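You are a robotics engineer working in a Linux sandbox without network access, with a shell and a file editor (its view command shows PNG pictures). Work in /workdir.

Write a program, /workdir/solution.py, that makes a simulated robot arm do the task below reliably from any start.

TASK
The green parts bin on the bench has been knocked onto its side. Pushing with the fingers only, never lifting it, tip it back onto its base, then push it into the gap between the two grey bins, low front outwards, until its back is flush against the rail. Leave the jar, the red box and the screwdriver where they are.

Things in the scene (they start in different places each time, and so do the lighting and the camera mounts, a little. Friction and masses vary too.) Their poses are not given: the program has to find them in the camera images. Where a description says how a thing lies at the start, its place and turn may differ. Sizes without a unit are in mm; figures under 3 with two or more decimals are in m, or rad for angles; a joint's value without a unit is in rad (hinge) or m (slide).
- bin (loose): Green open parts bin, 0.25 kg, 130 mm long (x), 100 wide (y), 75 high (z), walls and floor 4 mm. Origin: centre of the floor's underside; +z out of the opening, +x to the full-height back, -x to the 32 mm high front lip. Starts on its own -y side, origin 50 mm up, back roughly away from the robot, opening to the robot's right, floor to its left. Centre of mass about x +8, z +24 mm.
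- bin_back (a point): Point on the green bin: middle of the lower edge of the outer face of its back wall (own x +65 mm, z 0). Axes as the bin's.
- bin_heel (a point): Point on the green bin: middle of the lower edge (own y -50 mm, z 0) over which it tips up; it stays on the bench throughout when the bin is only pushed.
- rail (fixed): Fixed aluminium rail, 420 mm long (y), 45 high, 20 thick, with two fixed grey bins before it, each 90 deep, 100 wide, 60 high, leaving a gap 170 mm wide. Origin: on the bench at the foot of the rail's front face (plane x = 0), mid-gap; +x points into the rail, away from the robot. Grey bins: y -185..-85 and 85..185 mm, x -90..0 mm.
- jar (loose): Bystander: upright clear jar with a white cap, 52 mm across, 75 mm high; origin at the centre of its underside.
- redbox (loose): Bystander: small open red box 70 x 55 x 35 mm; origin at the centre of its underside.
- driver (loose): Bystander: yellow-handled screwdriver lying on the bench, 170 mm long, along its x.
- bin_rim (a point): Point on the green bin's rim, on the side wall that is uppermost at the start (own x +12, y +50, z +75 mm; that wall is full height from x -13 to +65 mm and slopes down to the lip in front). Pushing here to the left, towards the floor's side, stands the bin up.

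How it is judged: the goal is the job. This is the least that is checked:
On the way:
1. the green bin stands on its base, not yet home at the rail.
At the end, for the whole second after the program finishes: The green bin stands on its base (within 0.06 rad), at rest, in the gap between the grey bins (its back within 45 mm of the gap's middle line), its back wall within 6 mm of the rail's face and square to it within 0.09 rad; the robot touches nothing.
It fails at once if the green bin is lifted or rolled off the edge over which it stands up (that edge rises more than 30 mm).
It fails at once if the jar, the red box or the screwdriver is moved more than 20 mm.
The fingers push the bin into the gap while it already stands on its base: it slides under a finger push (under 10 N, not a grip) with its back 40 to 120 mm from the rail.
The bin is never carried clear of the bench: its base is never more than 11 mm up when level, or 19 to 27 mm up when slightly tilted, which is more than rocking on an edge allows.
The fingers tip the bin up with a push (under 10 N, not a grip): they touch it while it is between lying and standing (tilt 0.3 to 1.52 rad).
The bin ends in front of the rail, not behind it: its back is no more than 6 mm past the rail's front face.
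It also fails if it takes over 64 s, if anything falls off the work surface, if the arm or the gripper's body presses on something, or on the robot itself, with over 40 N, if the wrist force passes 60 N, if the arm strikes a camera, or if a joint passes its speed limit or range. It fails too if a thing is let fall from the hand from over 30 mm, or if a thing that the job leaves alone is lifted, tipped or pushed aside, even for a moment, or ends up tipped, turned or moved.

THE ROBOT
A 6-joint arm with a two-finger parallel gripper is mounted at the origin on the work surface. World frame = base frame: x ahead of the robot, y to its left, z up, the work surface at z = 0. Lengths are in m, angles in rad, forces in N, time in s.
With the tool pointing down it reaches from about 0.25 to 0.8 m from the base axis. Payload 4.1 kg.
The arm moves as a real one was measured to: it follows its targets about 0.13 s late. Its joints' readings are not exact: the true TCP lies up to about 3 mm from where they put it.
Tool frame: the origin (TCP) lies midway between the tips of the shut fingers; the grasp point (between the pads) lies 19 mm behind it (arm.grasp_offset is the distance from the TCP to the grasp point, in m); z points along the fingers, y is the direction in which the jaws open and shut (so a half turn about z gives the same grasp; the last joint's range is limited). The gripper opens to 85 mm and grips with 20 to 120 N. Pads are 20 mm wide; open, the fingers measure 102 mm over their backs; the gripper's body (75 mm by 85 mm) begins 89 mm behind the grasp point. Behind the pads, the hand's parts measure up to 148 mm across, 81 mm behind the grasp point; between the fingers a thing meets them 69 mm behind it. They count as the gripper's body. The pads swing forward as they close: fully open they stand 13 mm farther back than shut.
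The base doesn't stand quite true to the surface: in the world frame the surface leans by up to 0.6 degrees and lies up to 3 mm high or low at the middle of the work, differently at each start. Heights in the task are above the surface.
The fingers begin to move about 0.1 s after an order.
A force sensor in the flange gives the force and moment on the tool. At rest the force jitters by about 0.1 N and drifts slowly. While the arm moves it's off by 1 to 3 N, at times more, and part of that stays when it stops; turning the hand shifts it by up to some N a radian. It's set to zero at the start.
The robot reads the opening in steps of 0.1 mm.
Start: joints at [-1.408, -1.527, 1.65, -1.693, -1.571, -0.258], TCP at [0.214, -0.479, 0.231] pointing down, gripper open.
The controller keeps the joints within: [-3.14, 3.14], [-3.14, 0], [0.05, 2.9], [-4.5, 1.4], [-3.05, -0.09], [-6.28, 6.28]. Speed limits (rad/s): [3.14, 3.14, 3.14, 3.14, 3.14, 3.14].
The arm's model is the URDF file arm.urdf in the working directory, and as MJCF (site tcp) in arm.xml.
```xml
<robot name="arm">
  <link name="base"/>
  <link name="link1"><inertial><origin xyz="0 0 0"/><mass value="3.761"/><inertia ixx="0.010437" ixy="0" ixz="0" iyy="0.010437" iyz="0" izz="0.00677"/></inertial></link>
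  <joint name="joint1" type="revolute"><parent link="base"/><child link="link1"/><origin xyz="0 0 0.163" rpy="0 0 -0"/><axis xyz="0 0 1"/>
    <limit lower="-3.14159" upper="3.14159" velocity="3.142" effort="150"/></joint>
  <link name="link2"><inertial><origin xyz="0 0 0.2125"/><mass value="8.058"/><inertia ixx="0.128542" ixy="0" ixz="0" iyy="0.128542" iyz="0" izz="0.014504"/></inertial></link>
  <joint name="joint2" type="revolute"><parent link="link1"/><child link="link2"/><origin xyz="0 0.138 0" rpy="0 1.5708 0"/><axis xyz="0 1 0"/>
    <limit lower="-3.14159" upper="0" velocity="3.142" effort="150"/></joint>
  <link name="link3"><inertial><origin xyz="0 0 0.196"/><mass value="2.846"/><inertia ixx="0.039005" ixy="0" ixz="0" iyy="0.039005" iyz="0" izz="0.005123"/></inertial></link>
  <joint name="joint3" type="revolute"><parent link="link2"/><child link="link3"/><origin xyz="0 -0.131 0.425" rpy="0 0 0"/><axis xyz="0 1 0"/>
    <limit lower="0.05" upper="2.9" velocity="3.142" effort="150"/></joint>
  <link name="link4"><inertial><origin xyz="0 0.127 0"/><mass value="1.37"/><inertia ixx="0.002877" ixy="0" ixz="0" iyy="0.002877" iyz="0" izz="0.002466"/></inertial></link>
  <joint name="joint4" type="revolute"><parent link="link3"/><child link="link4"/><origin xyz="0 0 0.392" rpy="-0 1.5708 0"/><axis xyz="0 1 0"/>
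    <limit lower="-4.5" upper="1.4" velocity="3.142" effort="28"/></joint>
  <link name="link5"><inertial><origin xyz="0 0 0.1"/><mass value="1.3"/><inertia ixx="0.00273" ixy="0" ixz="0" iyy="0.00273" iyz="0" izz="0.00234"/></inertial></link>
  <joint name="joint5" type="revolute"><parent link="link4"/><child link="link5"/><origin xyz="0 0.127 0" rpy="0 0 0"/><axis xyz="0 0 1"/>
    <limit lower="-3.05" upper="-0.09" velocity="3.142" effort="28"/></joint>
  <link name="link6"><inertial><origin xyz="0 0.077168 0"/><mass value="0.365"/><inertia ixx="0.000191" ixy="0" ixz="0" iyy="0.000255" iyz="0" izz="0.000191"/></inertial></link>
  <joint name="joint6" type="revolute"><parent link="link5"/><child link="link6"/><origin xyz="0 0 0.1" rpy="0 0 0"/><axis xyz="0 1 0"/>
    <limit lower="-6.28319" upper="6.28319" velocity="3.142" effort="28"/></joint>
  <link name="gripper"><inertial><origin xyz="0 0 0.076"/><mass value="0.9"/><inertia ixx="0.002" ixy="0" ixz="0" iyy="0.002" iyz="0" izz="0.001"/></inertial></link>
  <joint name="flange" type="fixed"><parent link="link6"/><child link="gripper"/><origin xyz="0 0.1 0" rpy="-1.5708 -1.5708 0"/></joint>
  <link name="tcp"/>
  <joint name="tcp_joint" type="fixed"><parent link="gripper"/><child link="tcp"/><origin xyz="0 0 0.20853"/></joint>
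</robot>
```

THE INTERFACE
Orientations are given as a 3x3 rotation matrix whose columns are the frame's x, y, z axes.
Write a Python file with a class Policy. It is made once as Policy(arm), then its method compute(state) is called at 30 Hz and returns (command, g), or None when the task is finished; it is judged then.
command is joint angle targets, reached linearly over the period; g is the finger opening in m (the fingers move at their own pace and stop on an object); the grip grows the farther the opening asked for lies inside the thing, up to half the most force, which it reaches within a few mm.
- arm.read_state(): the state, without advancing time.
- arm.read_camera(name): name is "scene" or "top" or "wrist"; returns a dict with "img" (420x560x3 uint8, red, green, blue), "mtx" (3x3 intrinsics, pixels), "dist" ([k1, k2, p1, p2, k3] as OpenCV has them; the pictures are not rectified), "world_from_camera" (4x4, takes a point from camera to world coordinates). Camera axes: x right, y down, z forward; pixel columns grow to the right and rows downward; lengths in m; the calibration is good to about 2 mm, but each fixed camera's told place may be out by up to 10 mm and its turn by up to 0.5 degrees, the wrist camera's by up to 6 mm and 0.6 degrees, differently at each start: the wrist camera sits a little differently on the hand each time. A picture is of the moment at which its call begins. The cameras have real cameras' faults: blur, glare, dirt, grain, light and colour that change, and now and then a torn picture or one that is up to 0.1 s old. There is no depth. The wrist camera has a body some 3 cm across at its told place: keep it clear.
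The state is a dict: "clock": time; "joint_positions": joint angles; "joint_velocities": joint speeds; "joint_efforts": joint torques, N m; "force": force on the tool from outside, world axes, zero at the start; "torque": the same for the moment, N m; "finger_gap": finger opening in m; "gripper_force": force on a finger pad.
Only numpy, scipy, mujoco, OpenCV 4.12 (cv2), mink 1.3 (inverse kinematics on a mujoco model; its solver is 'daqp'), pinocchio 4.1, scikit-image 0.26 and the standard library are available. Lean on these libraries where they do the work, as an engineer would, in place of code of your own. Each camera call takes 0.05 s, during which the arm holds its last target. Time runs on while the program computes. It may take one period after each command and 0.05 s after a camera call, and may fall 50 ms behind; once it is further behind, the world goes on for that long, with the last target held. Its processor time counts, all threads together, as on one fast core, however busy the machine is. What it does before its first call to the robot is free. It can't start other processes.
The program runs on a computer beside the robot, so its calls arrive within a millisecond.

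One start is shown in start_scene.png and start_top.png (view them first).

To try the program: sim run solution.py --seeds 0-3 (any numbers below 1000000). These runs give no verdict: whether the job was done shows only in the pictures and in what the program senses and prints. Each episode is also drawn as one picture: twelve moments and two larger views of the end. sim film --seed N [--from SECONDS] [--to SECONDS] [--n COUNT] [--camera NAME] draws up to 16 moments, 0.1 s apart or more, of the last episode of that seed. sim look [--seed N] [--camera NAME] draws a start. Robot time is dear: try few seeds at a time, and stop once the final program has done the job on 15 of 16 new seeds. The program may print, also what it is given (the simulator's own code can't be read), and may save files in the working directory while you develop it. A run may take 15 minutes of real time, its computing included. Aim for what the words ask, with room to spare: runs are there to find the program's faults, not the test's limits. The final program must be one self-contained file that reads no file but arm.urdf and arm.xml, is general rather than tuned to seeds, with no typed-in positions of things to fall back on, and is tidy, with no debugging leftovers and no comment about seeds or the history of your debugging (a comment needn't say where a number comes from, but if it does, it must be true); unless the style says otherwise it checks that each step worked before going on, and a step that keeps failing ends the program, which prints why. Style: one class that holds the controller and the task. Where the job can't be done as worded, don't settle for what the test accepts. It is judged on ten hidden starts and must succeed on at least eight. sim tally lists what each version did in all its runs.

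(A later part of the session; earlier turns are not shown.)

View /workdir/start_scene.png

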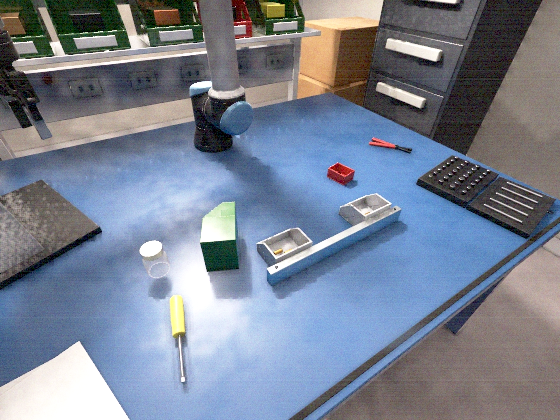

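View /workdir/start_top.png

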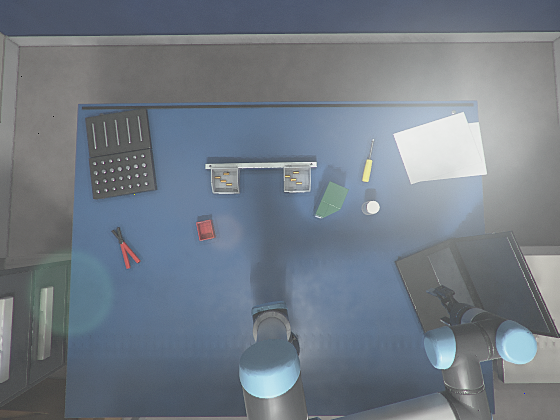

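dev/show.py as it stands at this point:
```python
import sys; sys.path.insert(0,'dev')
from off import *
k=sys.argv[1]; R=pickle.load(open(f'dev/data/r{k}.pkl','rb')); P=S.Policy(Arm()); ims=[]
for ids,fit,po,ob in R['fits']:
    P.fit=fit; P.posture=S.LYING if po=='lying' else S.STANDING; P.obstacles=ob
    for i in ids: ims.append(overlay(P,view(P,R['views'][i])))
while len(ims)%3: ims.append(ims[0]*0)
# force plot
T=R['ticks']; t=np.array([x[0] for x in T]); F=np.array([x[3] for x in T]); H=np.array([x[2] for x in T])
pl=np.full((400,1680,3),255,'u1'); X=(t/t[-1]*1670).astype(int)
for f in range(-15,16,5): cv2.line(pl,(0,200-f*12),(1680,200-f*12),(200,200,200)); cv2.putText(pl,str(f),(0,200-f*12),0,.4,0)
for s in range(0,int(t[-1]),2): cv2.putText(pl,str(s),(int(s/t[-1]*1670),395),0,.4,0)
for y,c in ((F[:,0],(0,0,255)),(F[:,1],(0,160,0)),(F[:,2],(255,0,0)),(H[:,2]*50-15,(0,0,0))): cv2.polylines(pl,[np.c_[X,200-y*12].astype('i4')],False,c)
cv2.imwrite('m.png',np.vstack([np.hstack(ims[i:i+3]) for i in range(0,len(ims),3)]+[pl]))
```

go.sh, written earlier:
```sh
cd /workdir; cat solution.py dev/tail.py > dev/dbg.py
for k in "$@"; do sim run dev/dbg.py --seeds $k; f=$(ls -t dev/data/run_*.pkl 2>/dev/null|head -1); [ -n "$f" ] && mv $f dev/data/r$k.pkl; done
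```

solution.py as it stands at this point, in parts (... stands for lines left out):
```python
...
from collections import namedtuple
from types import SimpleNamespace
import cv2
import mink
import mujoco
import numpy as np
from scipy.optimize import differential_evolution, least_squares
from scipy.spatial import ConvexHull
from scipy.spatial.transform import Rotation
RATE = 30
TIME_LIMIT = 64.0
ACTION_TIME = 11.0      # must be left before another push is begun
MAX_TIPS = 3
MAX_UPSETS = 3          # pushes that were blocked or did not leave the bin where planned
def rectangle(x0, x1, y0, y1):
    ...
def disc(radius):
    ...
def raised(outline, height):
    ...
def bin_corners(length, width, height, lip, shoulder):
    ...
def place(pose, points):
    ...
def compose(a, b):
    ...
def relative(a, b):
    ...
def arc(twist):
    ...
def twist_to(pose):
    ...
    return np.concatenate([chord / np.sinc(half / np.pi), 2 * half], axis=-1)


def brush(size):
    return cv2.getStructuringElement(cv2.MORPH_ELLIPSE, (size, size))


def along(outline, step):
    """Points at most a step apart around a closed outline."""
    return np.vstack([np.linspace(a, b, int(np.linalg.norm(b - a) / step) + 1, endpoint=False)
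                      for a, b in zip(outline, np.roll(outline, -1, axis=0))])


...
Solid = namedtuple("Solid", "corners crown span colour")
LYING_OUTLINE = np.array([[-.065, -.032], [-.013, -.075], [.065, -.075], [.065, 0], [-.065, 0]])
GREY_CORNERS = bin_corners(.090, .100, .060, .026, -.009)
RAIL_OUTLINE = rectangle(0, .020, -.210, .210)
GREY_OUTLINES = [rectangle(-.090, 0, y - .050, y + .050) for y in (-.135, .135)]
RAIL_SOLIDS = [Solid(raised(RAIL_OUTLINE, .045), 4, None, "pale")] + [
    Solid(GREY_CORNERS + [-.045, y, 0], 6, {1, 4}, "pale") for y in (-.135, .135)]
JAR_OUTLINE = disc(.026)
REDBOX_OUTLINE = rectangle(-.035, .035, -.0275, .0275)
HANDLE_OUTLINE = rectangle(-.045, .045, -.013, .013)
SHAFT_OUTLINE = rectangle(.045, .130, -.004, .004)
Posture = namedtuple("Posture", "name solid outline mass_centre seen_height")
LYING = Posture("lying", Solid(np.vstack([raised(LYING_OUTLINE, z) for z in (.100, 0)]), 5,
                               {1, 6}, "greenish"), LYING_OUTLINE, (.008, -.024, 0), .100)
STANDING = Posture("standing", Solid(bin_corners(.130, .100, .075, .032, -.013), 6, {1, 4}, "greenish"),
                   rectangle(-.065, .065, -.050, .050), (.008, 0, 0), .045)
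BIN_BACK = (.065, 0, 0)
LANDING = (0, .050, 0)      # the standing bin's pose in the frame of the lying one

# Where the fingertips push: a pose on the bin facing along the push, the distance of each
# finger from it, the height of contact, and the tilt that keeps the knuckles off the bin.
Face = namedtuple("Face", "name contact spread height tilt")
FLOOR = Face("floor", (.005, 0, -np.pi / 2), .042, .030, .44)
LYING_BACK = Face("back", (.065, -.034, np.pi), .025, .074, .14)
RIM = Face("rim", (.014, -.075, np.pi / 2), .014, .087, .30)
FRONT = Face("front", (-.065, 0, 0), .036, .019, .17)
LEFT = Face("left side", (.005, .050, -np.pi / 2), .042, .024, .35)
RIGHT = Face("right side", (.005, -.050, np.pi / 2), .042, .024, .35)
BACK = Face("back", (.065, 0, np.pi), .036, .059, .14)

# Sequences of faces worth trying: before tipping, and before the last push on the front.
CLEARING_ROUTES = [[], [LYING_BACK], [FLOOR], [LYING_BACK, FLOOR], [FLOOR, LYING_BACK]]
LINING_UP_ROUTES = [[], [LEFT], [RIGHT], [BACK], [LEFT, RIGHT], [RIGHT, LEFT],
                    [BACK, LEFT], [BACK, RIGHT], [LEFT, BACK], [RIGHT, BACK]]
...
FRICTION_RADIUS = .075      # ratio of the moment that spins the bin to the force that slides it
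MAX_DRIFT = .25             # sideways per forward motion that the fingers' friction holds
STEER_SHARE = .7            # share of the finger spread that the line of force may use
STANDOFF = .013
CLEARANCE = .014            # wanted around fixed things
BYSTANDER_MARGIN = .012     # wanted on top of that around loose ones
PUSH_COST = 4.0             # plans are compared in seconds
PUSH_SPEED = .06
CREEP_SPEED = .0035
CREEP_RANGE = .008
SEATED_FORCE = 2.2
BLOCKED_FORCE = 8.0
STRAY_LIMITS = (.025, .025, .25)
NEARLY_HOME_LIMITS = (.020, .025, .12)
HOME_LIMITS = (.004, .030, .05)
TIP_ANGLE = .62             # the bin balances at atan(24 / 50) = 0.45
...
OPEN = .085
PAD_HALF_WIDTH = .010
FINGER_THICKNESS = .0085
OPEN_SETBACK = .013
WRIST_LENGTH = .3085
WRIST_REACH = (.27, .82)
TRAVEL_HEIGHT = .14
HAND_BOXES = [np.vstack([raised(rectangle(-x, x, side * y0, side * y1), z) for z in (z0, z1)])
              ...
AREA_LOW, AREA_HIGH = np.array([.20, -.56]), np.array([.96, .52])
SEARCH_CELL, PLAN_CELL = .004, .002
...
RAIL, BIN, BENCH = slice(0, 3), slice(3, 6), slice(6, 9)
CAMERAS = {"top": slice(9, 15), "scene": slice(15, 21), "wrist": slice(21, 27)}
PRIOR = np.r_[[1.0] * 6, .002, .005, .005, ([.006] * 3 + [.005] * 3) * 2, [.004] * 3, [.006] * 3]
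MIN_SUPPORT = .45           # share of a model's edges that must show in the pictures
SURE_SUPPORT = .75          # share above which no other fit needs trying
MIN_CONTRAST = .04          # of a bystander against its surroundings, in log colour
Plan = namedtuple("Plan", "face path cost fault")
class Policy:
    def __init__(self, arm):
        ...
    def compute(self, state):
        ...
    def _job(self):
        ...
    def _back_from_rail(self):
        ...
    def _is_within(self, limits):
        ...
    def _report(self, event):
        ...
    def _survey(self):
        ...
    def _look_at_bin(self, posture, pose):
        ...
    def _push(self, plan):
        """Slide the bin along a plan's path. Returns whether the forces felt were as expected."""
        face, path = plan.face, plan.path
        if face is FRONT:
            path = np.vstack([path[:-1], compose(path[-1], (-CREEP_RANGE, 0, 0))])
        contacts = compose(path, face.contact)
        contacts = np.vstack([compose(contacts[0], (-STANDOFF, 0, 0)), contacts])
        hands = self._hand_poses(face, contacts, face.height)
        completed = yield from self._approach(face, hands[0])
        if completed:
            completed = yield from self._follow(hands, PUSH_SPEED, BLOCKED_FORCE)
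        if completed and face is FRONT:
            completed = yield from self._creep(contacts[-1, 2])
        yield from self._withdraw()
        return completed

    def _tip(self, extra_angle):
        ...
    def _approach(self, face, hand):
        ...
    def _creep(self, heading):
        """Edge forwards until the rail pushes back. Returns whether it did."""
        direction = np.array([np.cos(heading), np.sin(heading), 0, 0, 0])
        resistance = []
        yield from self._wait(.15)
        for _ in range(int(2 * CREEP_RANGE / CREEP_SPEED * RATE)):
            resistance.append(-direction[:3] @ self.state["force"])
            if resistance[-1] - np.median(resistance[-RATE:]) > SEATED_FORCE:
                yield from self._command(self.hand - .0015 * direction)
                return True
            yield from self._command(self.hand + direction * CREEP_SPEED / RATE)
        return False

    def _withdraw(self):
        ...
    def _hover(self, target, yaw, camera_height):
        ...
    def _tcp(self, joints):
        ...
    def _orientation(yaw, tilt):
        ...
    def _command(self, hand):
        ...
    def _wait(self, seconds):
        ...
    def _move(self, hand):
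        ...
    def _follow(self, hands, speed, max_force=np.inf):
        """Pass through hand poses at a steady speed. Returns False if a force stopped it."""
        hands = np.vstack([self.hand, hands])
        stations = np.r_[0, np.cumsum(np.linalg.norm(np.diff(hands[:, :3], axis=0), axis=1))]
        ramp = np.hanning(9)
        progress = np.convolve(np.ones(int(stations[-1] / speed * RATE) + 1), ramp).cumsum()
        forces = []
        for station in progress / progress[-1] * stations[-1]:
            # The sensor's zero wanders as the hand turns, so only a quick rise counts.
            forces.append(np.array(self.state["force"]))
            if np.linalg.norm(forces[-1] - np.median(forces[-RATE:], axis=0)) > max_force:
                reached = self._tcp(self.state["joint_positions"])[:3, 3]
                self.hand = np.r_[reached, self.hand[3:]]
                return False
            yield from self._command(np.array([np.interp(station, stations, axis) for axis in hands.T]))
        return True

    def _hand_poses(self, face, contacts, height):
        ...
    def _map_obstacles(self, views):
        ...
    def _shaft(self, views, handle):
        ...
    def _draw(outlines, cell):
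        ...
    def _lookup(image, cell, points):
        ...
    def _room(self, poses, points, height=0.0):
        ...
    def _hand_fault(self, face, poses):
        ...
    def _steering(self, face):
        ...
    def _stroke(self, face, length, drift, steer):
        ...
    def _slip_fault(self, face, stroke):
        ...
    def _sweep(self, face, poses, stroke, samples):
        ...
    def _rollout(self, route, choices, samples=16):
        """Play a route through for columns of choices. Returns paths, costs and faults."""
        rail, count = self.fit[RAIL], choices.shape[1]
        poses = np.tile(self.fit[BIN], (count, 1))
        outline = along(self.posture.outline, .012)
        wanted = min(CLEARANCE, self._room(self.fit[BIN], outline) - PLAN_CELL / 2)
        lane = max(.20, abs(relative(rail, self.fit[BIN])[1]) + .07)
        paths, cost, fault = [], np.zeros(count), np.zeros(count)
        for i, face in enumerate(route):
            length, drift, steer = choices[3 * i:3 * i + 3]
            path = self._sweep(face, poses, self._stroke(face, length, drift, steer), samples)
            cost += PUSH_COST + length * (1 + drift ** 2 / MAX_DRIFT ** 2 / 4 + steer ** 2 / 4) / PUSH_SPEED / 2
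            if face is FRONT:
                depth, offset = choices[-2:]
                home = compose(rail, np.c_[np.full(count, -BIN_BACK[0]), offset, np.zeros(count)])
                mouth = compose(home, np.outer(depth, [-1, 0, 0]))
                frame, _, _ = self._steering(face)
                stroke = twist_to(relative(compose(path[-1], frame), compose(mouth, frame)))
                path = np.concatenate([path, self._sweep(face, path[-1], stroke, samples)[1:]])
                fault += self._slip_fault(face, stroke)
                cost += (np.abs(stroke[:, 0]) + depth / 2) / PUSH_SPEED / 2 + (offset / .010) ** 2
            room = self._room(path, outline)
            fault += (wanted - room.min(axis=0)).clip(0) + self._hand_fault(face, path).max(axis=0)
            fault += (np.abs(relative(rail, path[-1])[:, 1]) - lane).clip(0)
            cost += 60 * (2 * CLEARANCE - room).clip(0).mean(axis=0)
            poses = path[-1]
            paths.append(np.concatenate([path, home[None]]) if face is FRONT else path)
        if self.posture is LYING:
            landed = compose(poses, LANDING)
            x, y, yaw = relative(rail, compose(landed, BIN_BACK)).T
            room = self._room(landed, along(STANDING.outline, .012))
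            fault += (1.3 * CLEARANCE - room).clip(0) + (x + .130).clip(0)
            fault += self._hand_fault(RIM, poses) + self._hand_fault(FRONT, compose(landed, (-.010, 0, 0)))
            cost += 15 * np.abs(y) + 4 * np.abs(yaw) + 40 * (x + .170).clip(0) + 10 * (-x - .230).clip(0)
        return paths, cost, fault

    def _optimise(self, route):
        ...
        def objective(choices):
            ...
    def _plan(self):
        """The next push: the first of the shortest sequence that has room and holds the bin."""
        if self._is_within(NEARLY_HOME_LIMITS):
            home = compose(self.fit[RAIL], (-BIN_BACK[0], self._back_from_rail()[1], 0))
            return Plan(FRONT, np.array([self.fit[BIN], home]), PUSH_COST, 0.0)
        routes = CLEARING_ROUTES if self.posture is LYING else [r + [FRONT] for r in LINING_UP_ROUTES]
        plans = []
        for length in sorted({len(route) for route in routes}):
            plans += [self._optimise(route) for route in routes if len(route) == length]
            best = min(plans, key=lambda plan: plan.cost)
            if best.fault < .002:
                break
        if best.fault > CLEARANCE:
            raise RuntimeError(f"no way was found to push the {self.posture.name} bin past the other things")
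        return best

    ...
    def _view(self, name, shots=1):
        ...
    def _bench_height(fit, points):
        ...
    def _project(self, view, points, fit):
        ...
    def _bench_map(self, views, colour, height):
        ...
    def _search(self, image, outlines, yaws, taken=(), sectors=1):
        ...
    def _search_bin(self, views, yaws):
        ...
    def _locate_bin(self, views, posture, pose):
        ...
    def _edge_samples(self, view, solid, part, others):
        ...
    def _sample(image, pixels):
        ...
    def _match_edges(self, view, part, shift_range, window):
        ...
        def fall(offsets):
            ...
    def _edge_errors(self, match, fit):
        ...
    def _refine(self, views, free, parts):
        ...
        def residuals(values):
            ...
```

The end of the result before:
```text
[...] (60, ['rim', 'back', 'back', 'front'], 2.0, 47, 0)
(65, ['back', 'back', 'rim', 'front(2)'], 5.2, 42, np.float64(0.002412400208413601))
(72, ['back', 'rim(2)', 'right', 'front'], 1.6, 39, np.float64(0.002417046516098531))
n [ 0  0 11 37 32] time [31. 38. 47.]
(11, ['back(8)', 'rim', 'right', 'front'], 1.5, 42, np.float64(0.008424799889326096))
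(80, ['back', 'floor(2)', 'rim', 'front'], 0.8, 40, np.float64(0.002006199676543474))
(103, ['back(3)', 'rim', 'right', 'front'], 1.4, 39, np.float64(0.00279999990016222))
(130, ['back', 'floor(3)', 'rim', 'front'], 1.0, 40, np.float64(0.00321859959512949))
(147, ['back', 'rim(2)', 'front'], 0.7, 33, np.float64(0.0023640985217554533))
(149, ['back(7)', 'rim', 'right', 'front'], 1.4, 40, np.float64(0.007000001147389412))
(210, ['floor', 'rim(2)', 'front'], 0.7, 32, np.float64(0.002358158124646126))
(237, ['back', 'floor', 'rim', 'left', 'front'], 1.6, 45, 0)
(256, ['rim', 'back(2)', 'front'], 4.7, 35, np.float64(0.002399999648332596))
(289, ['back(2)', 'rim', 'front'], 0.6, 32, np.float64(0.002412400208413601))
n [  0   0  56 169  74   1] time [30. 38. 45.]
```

```bash
cd /workdir; python - <<'E'
s=open('solution.py').read()
def rep(a,b):
    global s
    assert s.count(a)==1,a
    s=s.replace(a,b)
rep("10 * (-x - .230).clip(0)\n","10 * (-x - .230).clip(0)\n            cost += 100 * (2 * CLEARANCE - room).clip(0)\n")
rep("best.fault < .002","best.fault < CLEARANCE / 4")
open('solution.py','w').write(s)
E
export OMP_NUM_THREADS=1; python dev/plan.py;  bash dev/go.sh 78 72 38 73 32 60 | grep -v "cal \|1 run"
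```

```text
(6, ['floor', 'rim(2)', 'front'], 0.1, 29, np.float64(0.0021440458628451675))
(44, ['rim(3)', 'right(10)', 'left', 'front'], 4.9, 42, np.float64(0.010261987476810147))
(58, ['rim(2)', 'back(2)', 'right', 'front'], 5.4, 41, np.float64(0.002399999648332596))
(60, ['rim', 'back', 'back', 'front'], 1.8, 47, 0)
(65, ['back', 'back', 'rim', 'front(2)'], 0.3, 37, np.float64(0.002412400208413601))
(66, ['rim(3)', 'left', 'front'], 0.8, 29, np.float64(0.00300640625329876))
(72, ['back', 'rim(2)', 'right', 'front'], 1.0, 38, np.float64(0.002417046516098531))
n [ 0  0 11 37 32] time [31. 38. 47.]
seed 78: ran (23.1 s, 0.88 s of it while the program computed)
  peaks (forces smoothed over 0.04 s; joint_speed as a share of its limit): {'wrist_N': 9.57, 'joint_speed': 0.62}
  printed:
          fit lying [0.88 0.9 ] [ 0.6772  0.0523  0.0841  0.4674  0.019  -0.0796]
     5.2 s surveyed: bin lying, back 147.7 mm from the rail, -26.1 mm off the middle, turned -0.164 rad
          plan rim 2.2 0.0 
          fit standing [0.95] [ 0.6772  0.0523  0.0841  0.471   0.068  -0.064 ]
    11.6 s pushed the rim: bin standing, back 139.8 mm from the rail, +23.3 mm off the middle, turned -0.148 rad
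          plan front 5.0 0.0 [0.6124 0.0472 0.0841]
          fit standing [0.69] [0.6772 0.0523 0.0841 0.6115 0.0487 0.0946]
          fit standing [0.68] [0.6772 0.0523 0.0841 0.6115 0.0487 0.0949]
          fit lying [0.45] [0.6772 0.0523 0.0841 0.6047 0.0908 0.0879]
    21.6 s pushed the front: bin standing, back 0.8 mm from the rail, +2.6 mm off the middle, turned +0.010 rad
    Done: the bin stands in the gap with its back against the rail.
          peak {'': 11.0, 'rim0': 12.6, 'front1': 16.0}
seed 78 drawn, picture: /workdir/pics/film_13_78.png
seed 72: ran (38.0 s, 1.55 s of it while the program computed)
  peaks (forces smoothed over 0.04 s; joint_speed as a share of its limit): {'wrist_N': 4.44, 'joint_speed': 0.69}
  printed:
          fit lying [0.98 0.89] [ 0.722   0.0473 -0.0864  0.5075 -0.1574 -0.5243]
     5.2 s surveyed: bin lying, back 137.2 mm from the rail, -250.0 mm off the middle, turned -0.438 rad
          plan back 7.4 0.0 [ 0.4126 -0.102  -0.1517]
          fit lying [0.95] [ 0.722   0.0473 -0.0864  0.4132 -0.1033 -0.1441]
    12.4 s pushed the back: bin lying, back 229.8 mm from the rail, -180.4 mm off the middle, turned -0.058 rad
          plan rim 2.2 0.0 
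          fit standing [0.94] [ 0.722   0.0473 -0.0864  0.4208 -0.0547 -0.1378]
    18.6 s pushed the rim: bin standing, back 226.4 mm from the rail, -131.0 mm off the middle, turned -0.051 rad
          plan right side 10.2 0.0 [0.436  0.0384 0.0263]
          fit standing [0.95] [ 0.722   0.0473 -0.0864  0.4353  0.0388  0.0358]
    25.3 s pushed the right side: bin standing, back 220.4 mm from the rail, -25.2 mm off the middle, turned +0.122 rad
          plan front 5.4 0.0 [ 0.6572  0.0522 -0.0864]
          fit standing [0.8] [ 0.722   0.0473 -0.0864  0.6562  0.0536 -0.0775]
    36.6 s pushed the front: bin standing, back 1.2 mm from the rail, +1.2 mm off the middle, turned +0.009 rad
    Done: the bin stands in the gap with its back against the rail.
          peak {'': 5.1, 'back0': 5.1, 'rim1': 6.1, 'right side2': 6.2, 'front3': 8.0}
seed 72 drawn, picture: /workdir/pics/film_14_72.png
seed 38: ran (30.67 s, 1.82 s of it while the program computed)
  peaks (forces smoothed over 0.04 s; joint_speed as a share of its limit): {'wrist_N': 8.25, 'joint_speed': 0.61}
  printed:
          fit lying [0.91 0.9 ] [ 0.662   0.0372  0.0409  0.4264 -0.1775 -0.1574]
     5.1 s surveyed: bin lying, back 180.5 mm from the rail, -217.7 mm off the middle, turned -0.198 rad
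          plan rim 3.3 0.0 
          fit standing [0.92] [ 0.662   0.0372  0.0409  0.4341 -0.13   -0.1414]
    11.4 s pushed the rim: bin standing, back 170.6 mm from the rail, -169.6 mm off the middle, turned -0.182 rad
          plan right side 10.1 0.0 [0.4551 0.0203 0.002 ]
          fit standing [0.93] [0.662  0.0372 0.0409 0.4545 0.0218 0.0093]
    19.3 s pushed the right side: bin standing, back 143.0 mm from the rail, -9.0 mm off the middle, turned -0.032 rad
          plan front 4.7 0.0 [0.5971 0.0338 0.0409]
          fit standing [0.7] [0.662  0.0372 0.0409 0.5957 0.0338 0.0478]
          fit standing [0.7] [0.662  0.0372 0.0409 0.5957 0.0338 0.0478]
          fit lying [0.35] [0.662  0.0372 0.0409 0.5908 0.0752 0.0386]
    29.1 s pushed the front: bin standing, back 1.4 mm from the rail, -0.3 mm off the middle, turned +0.007 rad
    Done: the bin stands in the gap with its back against the rail.
          peak {'': 4.4, 'rim0': 4.5, 'right side1': 4.1, 'front2': 9.5}
seed 38 drawn, picture: /workdir/pics/film_15_38.png
seed 73: ran (39.93 s, 1.72 s of it while the program computed)
  peaks (forces smoothed over 0.04 s; joint_speed as a share of its limit): {'wrist_N': 9.54, 'joint_speed': 0.7}
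  printed:
          fit lying [0.88 0.95] [ 0.6947  0.0936  0.1232  0.5918 -0.1999 -0.3956]
     5.4 s surveyed: bin lying, back 81.7 mm from the rail, -310.9 mm off the middle, turned -0.519 rad
          plan back 8.1 0.0 [ 0.4511 -0.151   0.1219]
          fit lying [0.99] [ 0.6947  0.0936  0.1232  0.4534 -0.1523  0.1255]
    13.1 s pushed the back: bin lying, back 204.6 mm from the rail, -214.2 mm off the middle, turned +0.002 rad
          plan rim 2.5 0.0 
          fit standing [0.93] [ 0.6947  0.0936  0.1232  0.448  -0.1032  0.1397]
    19.5 s pushed the rim: bin standing, back 204.0 mm from the rail, -163.9 mm off the middle, turned +0.017 rad
          plan right side 10.4 0.0 [0.4399 0.0461 0.1054]
          fit standing [0.95] [0.6947 0.0936 0.1232 0.4385 0.0471 0.114 ]
    27.7 s pushed the right side: bin standing, back 194.9 mm from the rail, -15.2 mm off the middle, turned -0.009 rad
          plan front 5.1 0.0 [0.6302 0.0857 0.1232]
          fit standing [0.78] [0.6947 0.0936 0.1232 0.6288 0.0862 0.1294]
    38.5 s pushed the front: bin standing, back 1.3 mm from the rail, +1.1 mm off the middle, turned +0.006 rad
    Done: the bin stands in the gap with its back against the rail.
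          peak {'': 11.1, 'back0': 12.6, 'rim1': 7.9, 'right side2': 5.1, 'front3': 10.0}
seed 73 drawn, picture: /workdir/pics/film_16_73.png
seed 32: ran (30.72 s, 1.73 s of it while the program computed)
  peaks (forces smoothed over 0.04 s; joint_speed as a share of its limit): {'wrist_N': 7.83, 'joint_speed': 0.59}
  printed:
          fit lying [0.88 0.89] [ 0.6555  0.0748 -0.041   0.4568  0.1176  0.6481]
     5.4 s surveyed: bin lying, back 150.1 mm from the rail, +75.9 mm off the middle, turned +0.689 rad
          plan rim 4.5 0.0 
          fit standing [0.88] [ 0.6555  0.0748 -0.041   0.4278  0.1565  0.6582]
    12.1 s pushed the rim: bin standing, back 181.1 mm from the rail, +114.1 mm off the middle, turned +0.699 rad
          plan left side 9.6 0.0 [0.4741 0.0746 0.1233]
          fit standing [0.93] [ 0.6555  0.0748 -0.041   0.4739  0.0759  0.1316]
    19.5 s pushed the left side: bin standing, back 117.5 mm from the rail, +4.8 mm off the middle, turned +0.173 rad
          plan front 4.6 0.0 [ 0.5906  0.0787 -0.041 ]
          fit standing [0.69] [ 0.6555  0.0748 -0.041   0.5903  0.0801 -0.0252]
          fit standing [0.7] [ 0.6555  0.0748 -0.041   0.5903  0.0801 -0.0252]
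          fit lying [0.5] [ 0.6555  0.0748 -0.041   0.5884  0.1218 -0.0422]
    29.2 s pushed the front: bin standing, back 0.4 mm from the rail, +3.6 mm off the middle, turned +0.016 rad
    Done: the bin stands in the gap with its back against the rail.
          peak {'': 4.5, 'rim0': 6.4, 'left side1': 9.6, 'front2': 8.4}
seed 32 drawn, picture: /workdir/pics/film_17_32.png
seed 60: ran (39.47 s, 1.68 s of it while the program computed)
  peaks (forces smoothed over 0.04 s; joint_speed as a share of its limit): {'wrist_N': 6.75, 'joint_speed': 0.58}
  printed:
          fit lying [0.95 0.88] [ 0.6951 -0.1529  0.124   0.4885  0.0956  0.916 ]
     5.7 s surveyed: bin lying, back 128.6 mm from the rail, +318.5 mm off the middle, turned +0.792 rad
          plan rim 8.7 0.0 
          fit standing [0.98] [ 0.6951 -0.1529  0.124   0.4494  0.1272  0.9284]
    12.8 s pushed the rim: bin standing, back 164.1 mm from the rail, +355.2 mm off the middle, turned +0.804 rad
          plan back 15.0 0.0 [ 0.2808 -0.181   0.7673]
          fit standing [0.94] [ 0.6951 -0.1529  0.124   0.2828 -0.1798  0.7729]
    24.5 s pushed the back: bin standing, back 360.6 mm from the rail, +63.6 mm off the middle, turned +0.649 rad
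          plan front 7.4 0.0 [ 0.6305 -0.1607  0.124 ]
          fit standing [0.87] [ 0.6951 -0.1529  0.124   0.63   -0.1599  0.1263]
    38.1 s pushed the front: bin standing, back 0.5 mm from the rail, +1.3 mm off the middle, turned +0.002 rad
    Done: the bin stands in the gap with its back against the rail.
          peak {'': 11.4, 'rim0': 10.4, 'back1': 13.0, 'front2': 11.3}
seed 60 drawn, picture: /workdir/pics/film_18_60.png
```

```bash
cd /workdir; python dev/show.py 78; cp m.png m2.png; python dev/show.py 38; sim film --seed 38 --from 7 --to 16 --n 16
```

View /workdir/m2.png

View /workdir/m.png

```text
picture: /workdir/pics/part_0_38.png
```

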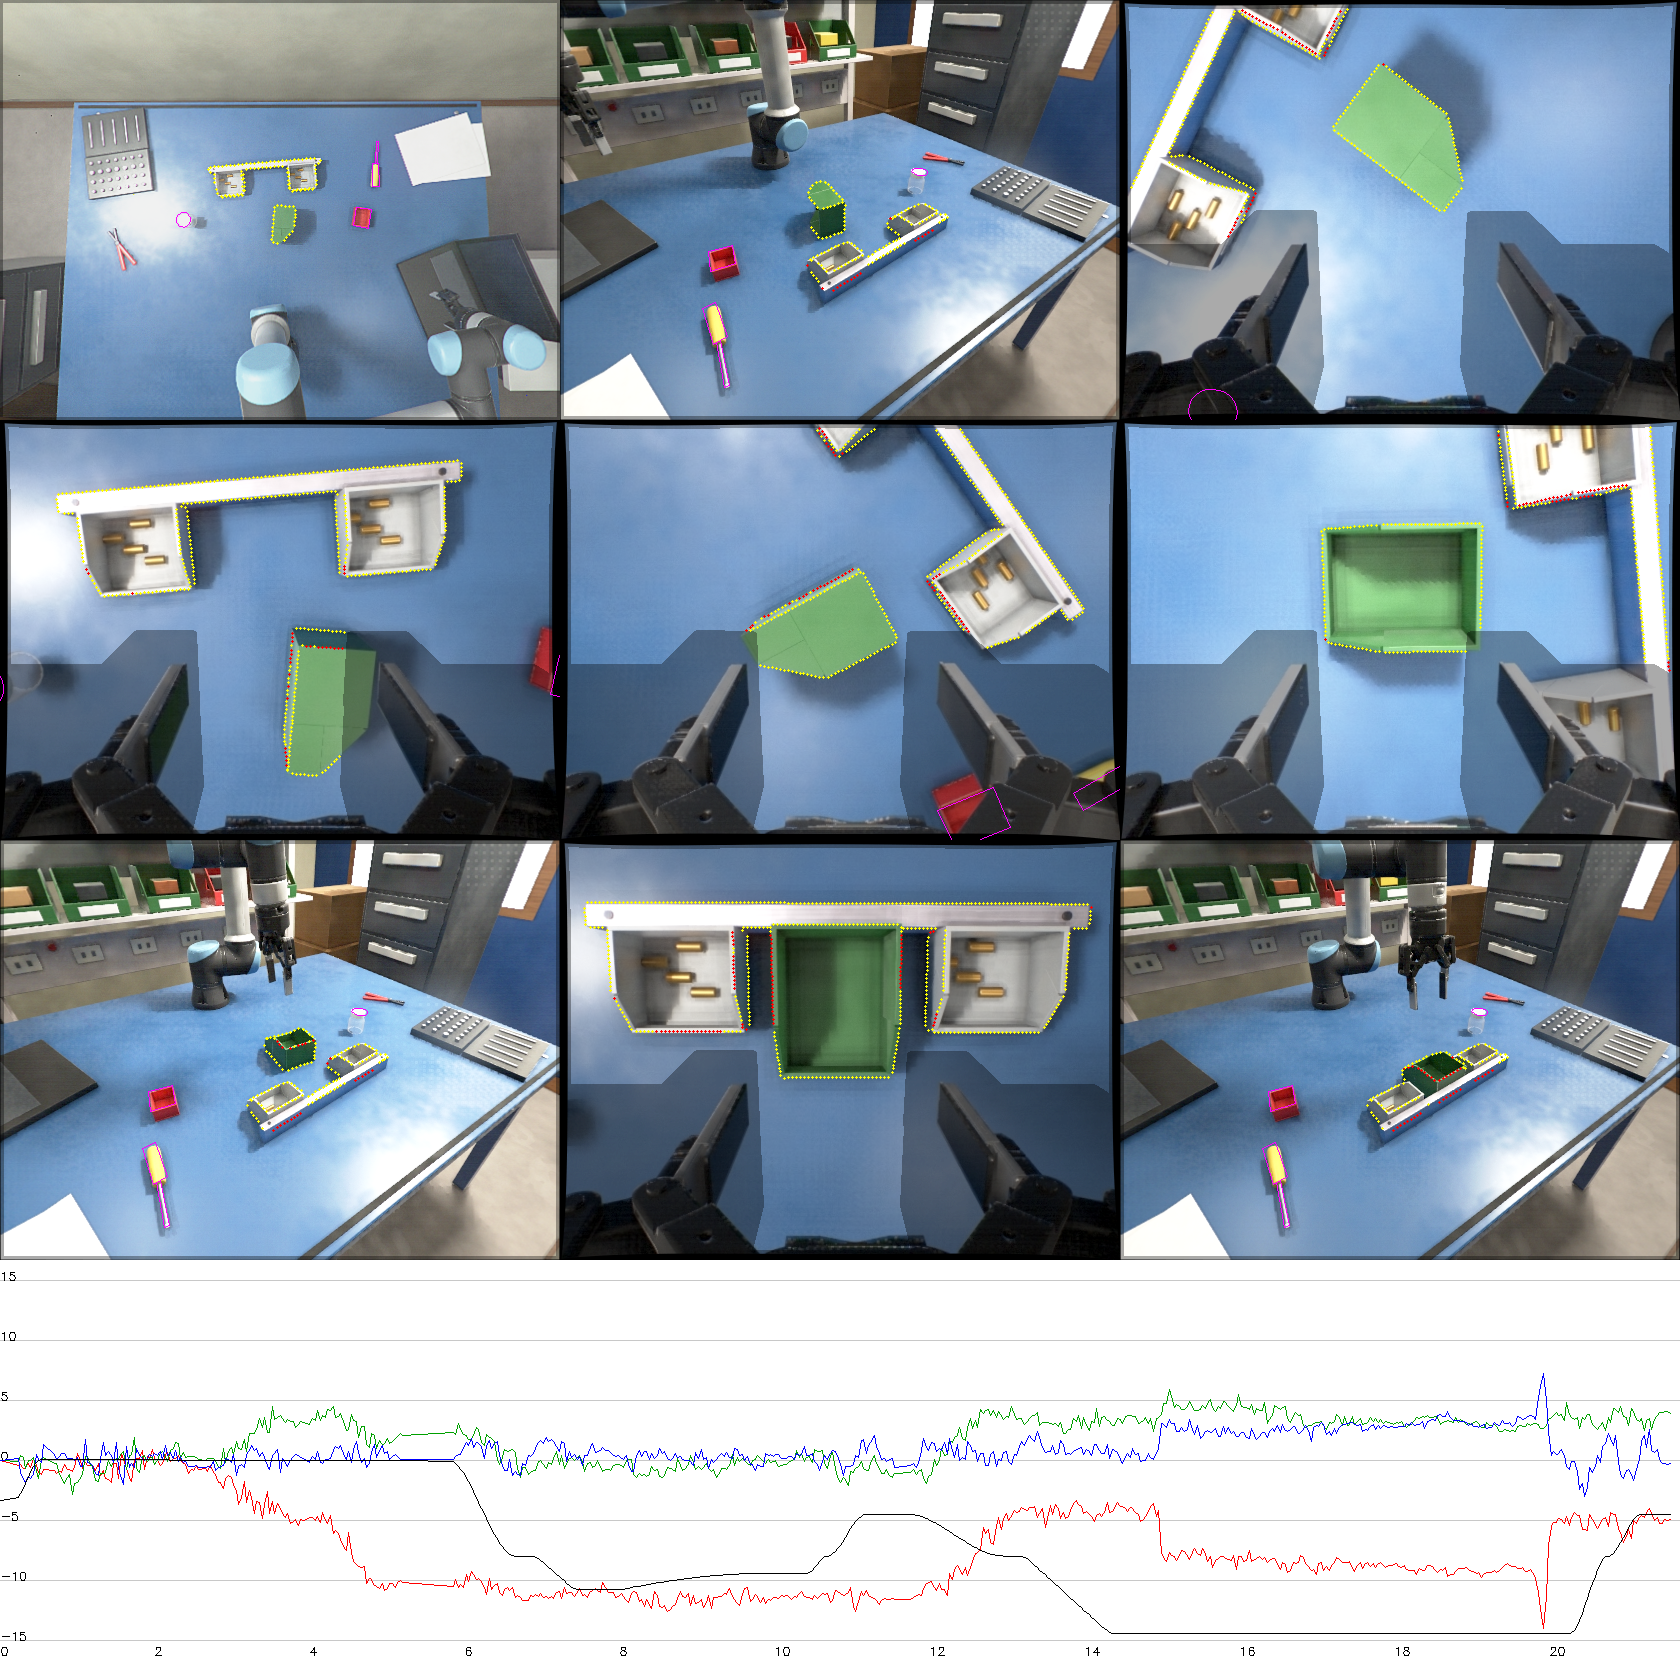

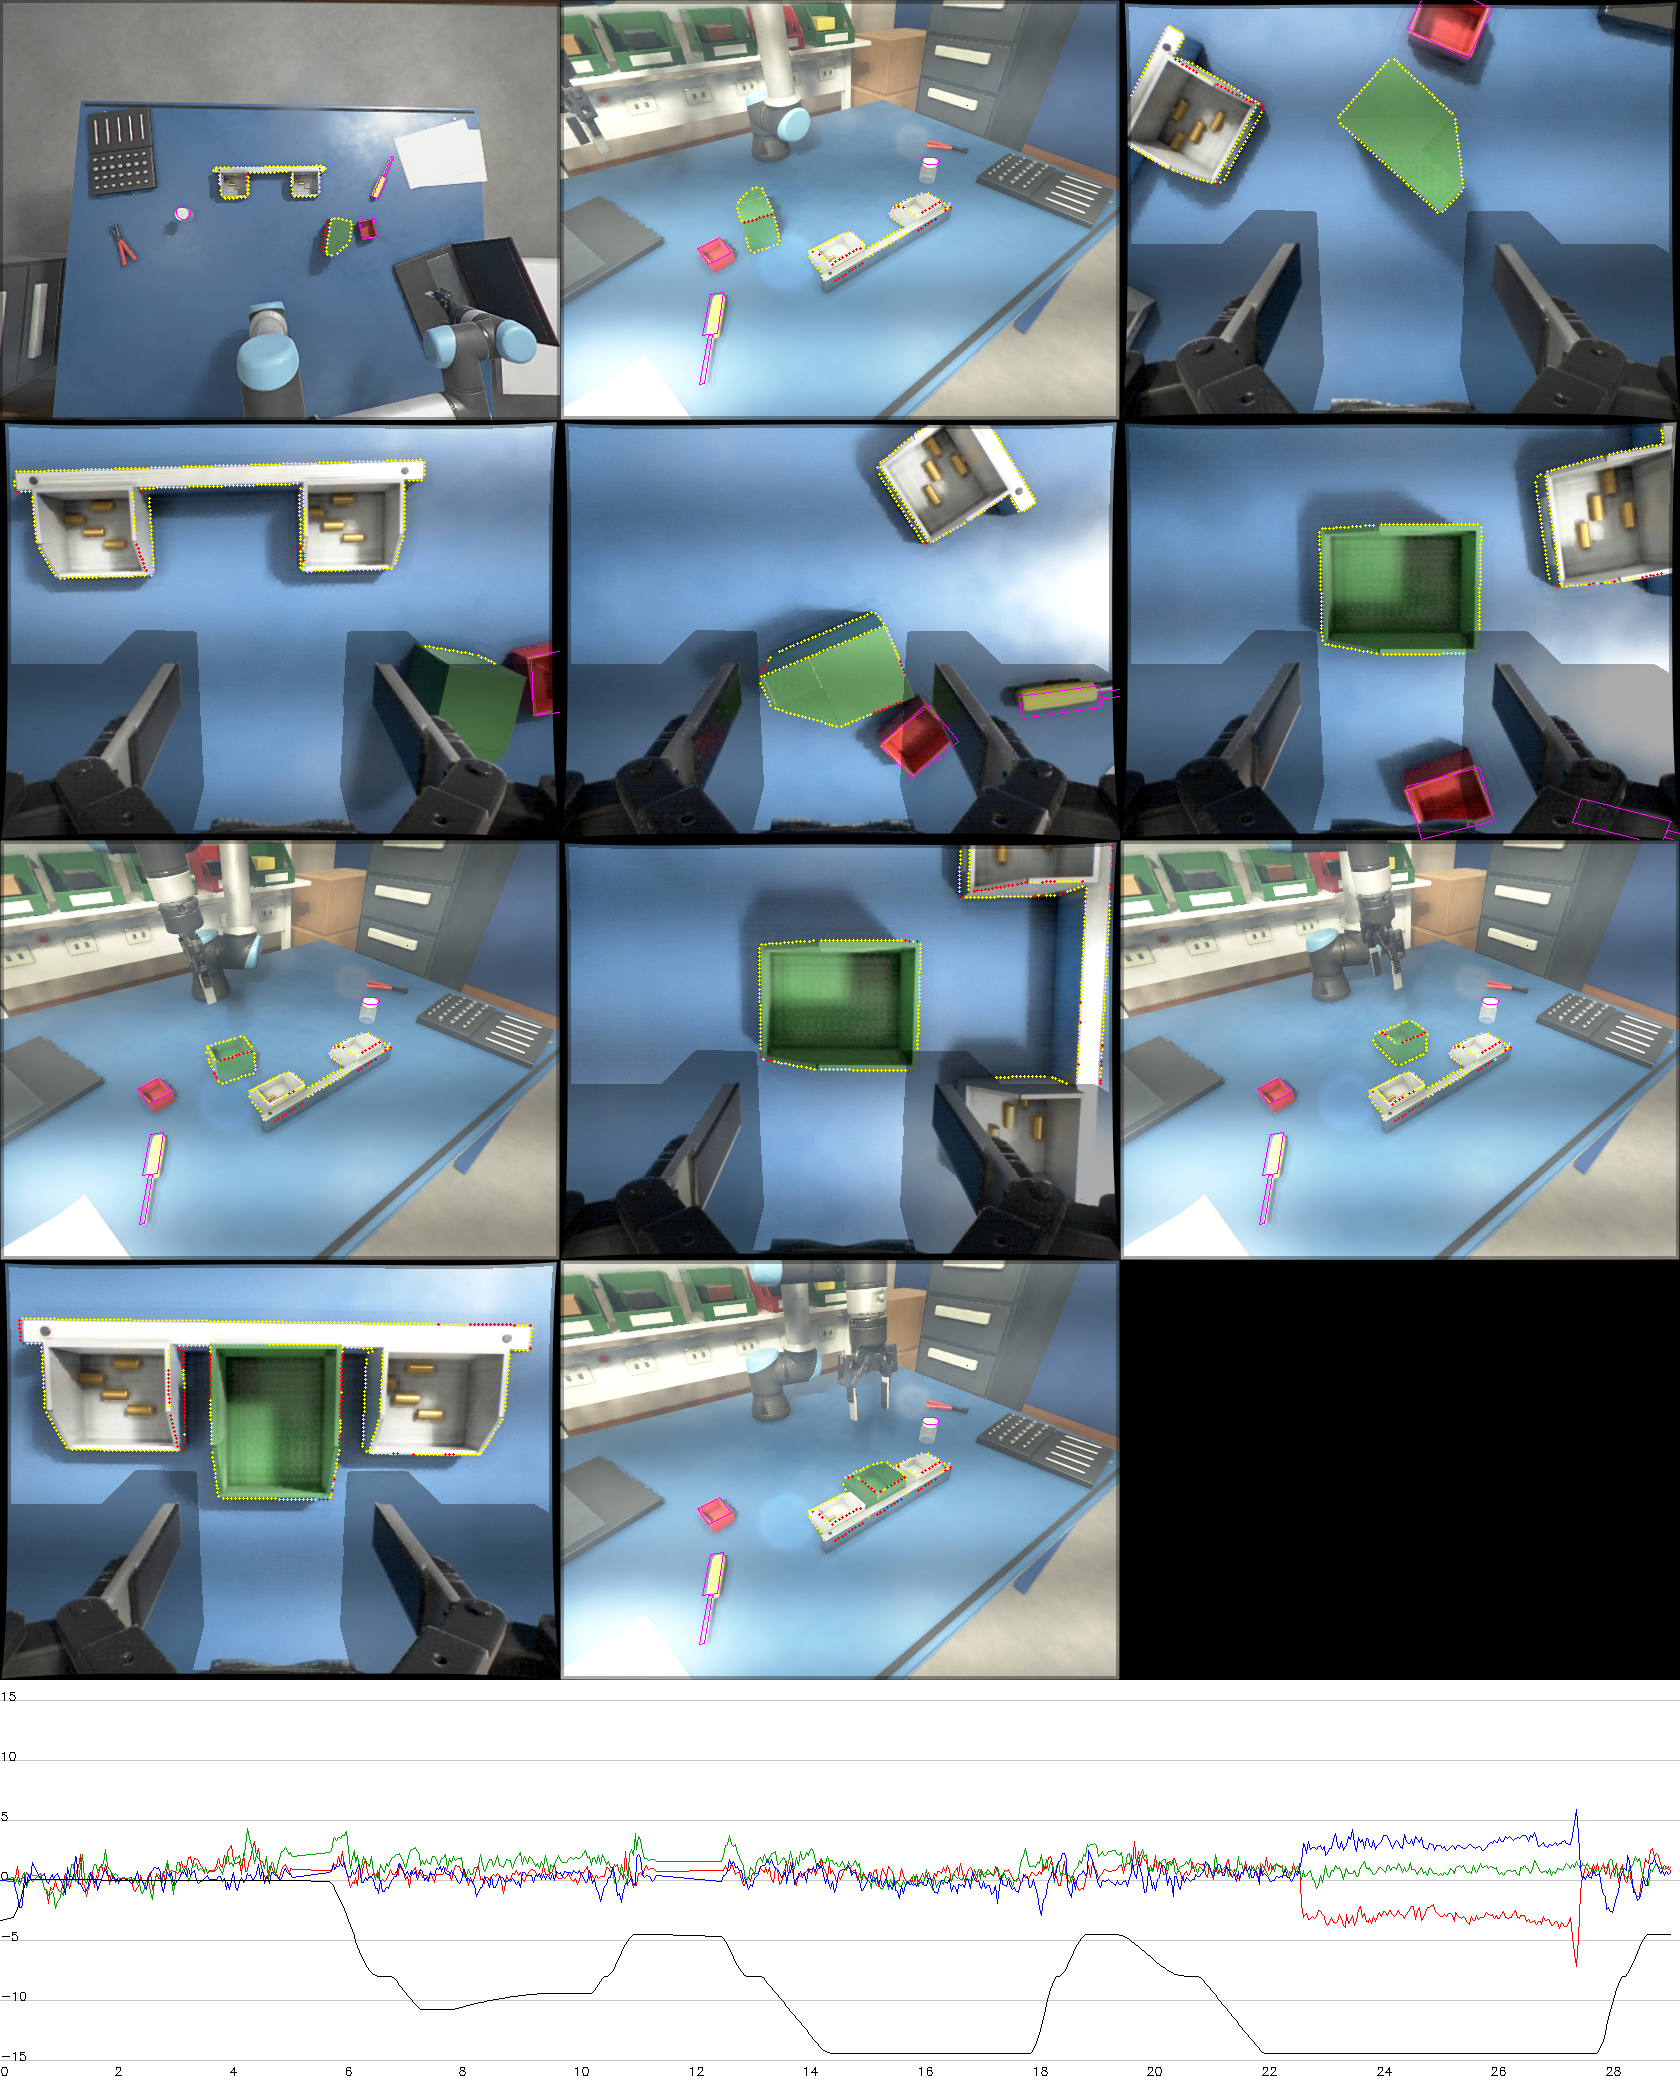

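```bash
cd /workdir; python - <<'E'
s=open('solution.py').read()
def rep(a,b):
    global s
    assert s.count(a)==1,a
    s=s.replace(a,b)
rep("CREEP_SPEED =","CLIMB = .011                # slope at which the fingers rise, so as not to drag the bin down\nCREEP_SPEED =")
rep('''        hands = self._hand_poses(face, contacts, face.height)
''','''        hands = self._hand_poses(face, contacts, face.height + CLIMB * stations(contacts[:, :2]))
''')
rep('''        stations = np.r_[0, np.cumsum(np.linalg.norm(np.diff(hands[:, :3], axis=0), axis=1))]
        ramp = np.hanning(9)
        progress = np.convolve(np.ones(int(stations[-1] / speed * RATE) + 1), ramp).cumsum()
''','''        marks = stations(hands[:, :3])
        progress = np.convolve(np.ones(int(marks[-1] / speed * RATE) + 1), np.hanning(9)).cumsum()
''')
rep("for station in progress / progress[-1] * stations[-1]:","for distance in progress / progress[-1] * marks[-1]:")
rep("np.interp(station, stations, axis)","np.interp(distance, marks, axis)")
rep("def along(outline",'''def stations(points):
    """The distance travelled up to each point of a path."""
    return np.r_[0, np.cumsum(np.linalg.norm(np.diff(points, axis=0), axis=1))]


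def along(outline''')
rep("(-.065, 0, 0), .036, .019, .17)","(-.065, 0, 0), .036, .018, .17)")
rep("direction = np.array([np.cos(heading), np.sin(heading), 0, 0, 0])","direction = np.array([np.cos(heading), np.sin(heading), CLIMB, 0, 0])")
open('solution.py','w').write(s)
E
bash dev/go.sh 78 73 | grep -v "cal \|1 run"; python dev/show.py 78; python -c "
import cv2;cv2.imwrite('m2.png',cv2.imread('m.png')[-400:])"; python dev/show.py 73; python -c "
import cv2,numpy as np;cv2.imwrite('m.png',np.vstack([cv2.imread('m2.png'),cv2.imread('m.png')[-400:]]))"
```

View /workdir/m.png

View /workdir/pics/part_0_38.png

```text
seed 78: ran (23.11 s, 0.89 s of it while the program computed)
  peaks (forces smoothed over 0.04 s; joint_speed as a share of its limit): {'wrist_N': 4.75, 'joint_speed': 0.62}
  printed:
          fit lying [0.88 0.9 ] [ 0.6772  0.0523  0.0841  0.4674  0.019  -0.0796]
     5.2 s surveyed: bin lying, back 147.7 mm from the rail, -26.1 mm off the middle, turned -0.164 rad
          plan rim 2.2 0.0 
          fit standing [0.95] [ 0.6772  0.0523  0.0841  0.471   0.068  -0.064 ]
    11.6 s pushed the rim: bin standing, back 139.8 mm from the rail, +23.3 mm off the middle, turned -0.148 rad
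          plan front 5.0 0.0 [0.6124 0.0472 0.0841]
          fit standing [0.68] [0.6772 0.0523 0.0841 0.6115 0.049  0.0944]
          fit standing [0.69] [0.6772 0.0523 0.0841 0.6115 0.049  0.0946]
          fit lying [0.47] [0.6772 0.0523 0.0841 0.6047 0.0911 0.0887]
    21.6 s pushed the front: bin standing, back 0.7 mm from the rail, +2.9 mm off the middle, turned +0.010 rad
    Done: the bin stands in the gap with its back against the rail.
          peak {'': 11.0, 'rim0': 12.6, 'front1': 11.7}
seed 78 drawn, picture: /workdir/pics/film_19_78.png
seed 73: ran (39.81 s, 1.62 s of it while the program computed)
  peaks (forces smoothed over 0.04 s; joint_speed as a share of its limit): {'wrist_N': 4.6, 'joint_speed': 0.7}
  printed:
          fit lying [0.88 0.95] [ 0.6947  0.0936  0.1232  0.5918 -0.1999 -0.3956]
     5.4 s surveyed: bin lying, back 81.7 mm from the rail, -310.9 mm off the middle, turned -0.519 rad
          plan back 8.1 0.0 [ 0.4511 -0.151   0.1219]
          fit lying [0.97] [ 0.6947  0.0936  0.1232  0.4542 -0.1521  0.1237]
    13.1 s pushed the back: bin lying, back 203.8 mm from the rail, -214.2 mm off the middle, turned +0.001 rad
          plan rim 2.5 0.0 
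          fit standing [0.94] [ 0.6947  0.0936  0.1232  0.4489 -0.103   0.1379]
    19.6 s pushed the rim: bin standing, back 203.1 mm from the rail, -163.9 mm off the middle, turned +0.015 rad
          plan right side 10.4 0.0 [0.4415 0.0443 0.1105]
          fit standing [0.94] [0.6947 0.0936 0.1232 0.44   0.0454 0.1196]
    27.6 s pushed the right side: bin standing, back 193.6 mm from the rail, -16.8 mm off the middle, turned -0.004 rad
          plan front 5.1 0.0 [0.6302 0.0854 0.1232]
          fit standing [0.78] [0.6947 0.0936 0.1232 0.6288 0.0859 0.1294]
    38.4 s pushed the front: bin standing, back 1.3 mm from the rail, +0.9 mm off the middle, turned +0.006 rad
    Done: the bin stands in the gap with its back against the rail.
          peak {'': 11.1, 'back0': 12.6, 'rim1': 7.9, 'right side2': 4.7, 'front3': 9.4}
seed 73 drawn, picture: /workdir/pics/film_20_73.png
```

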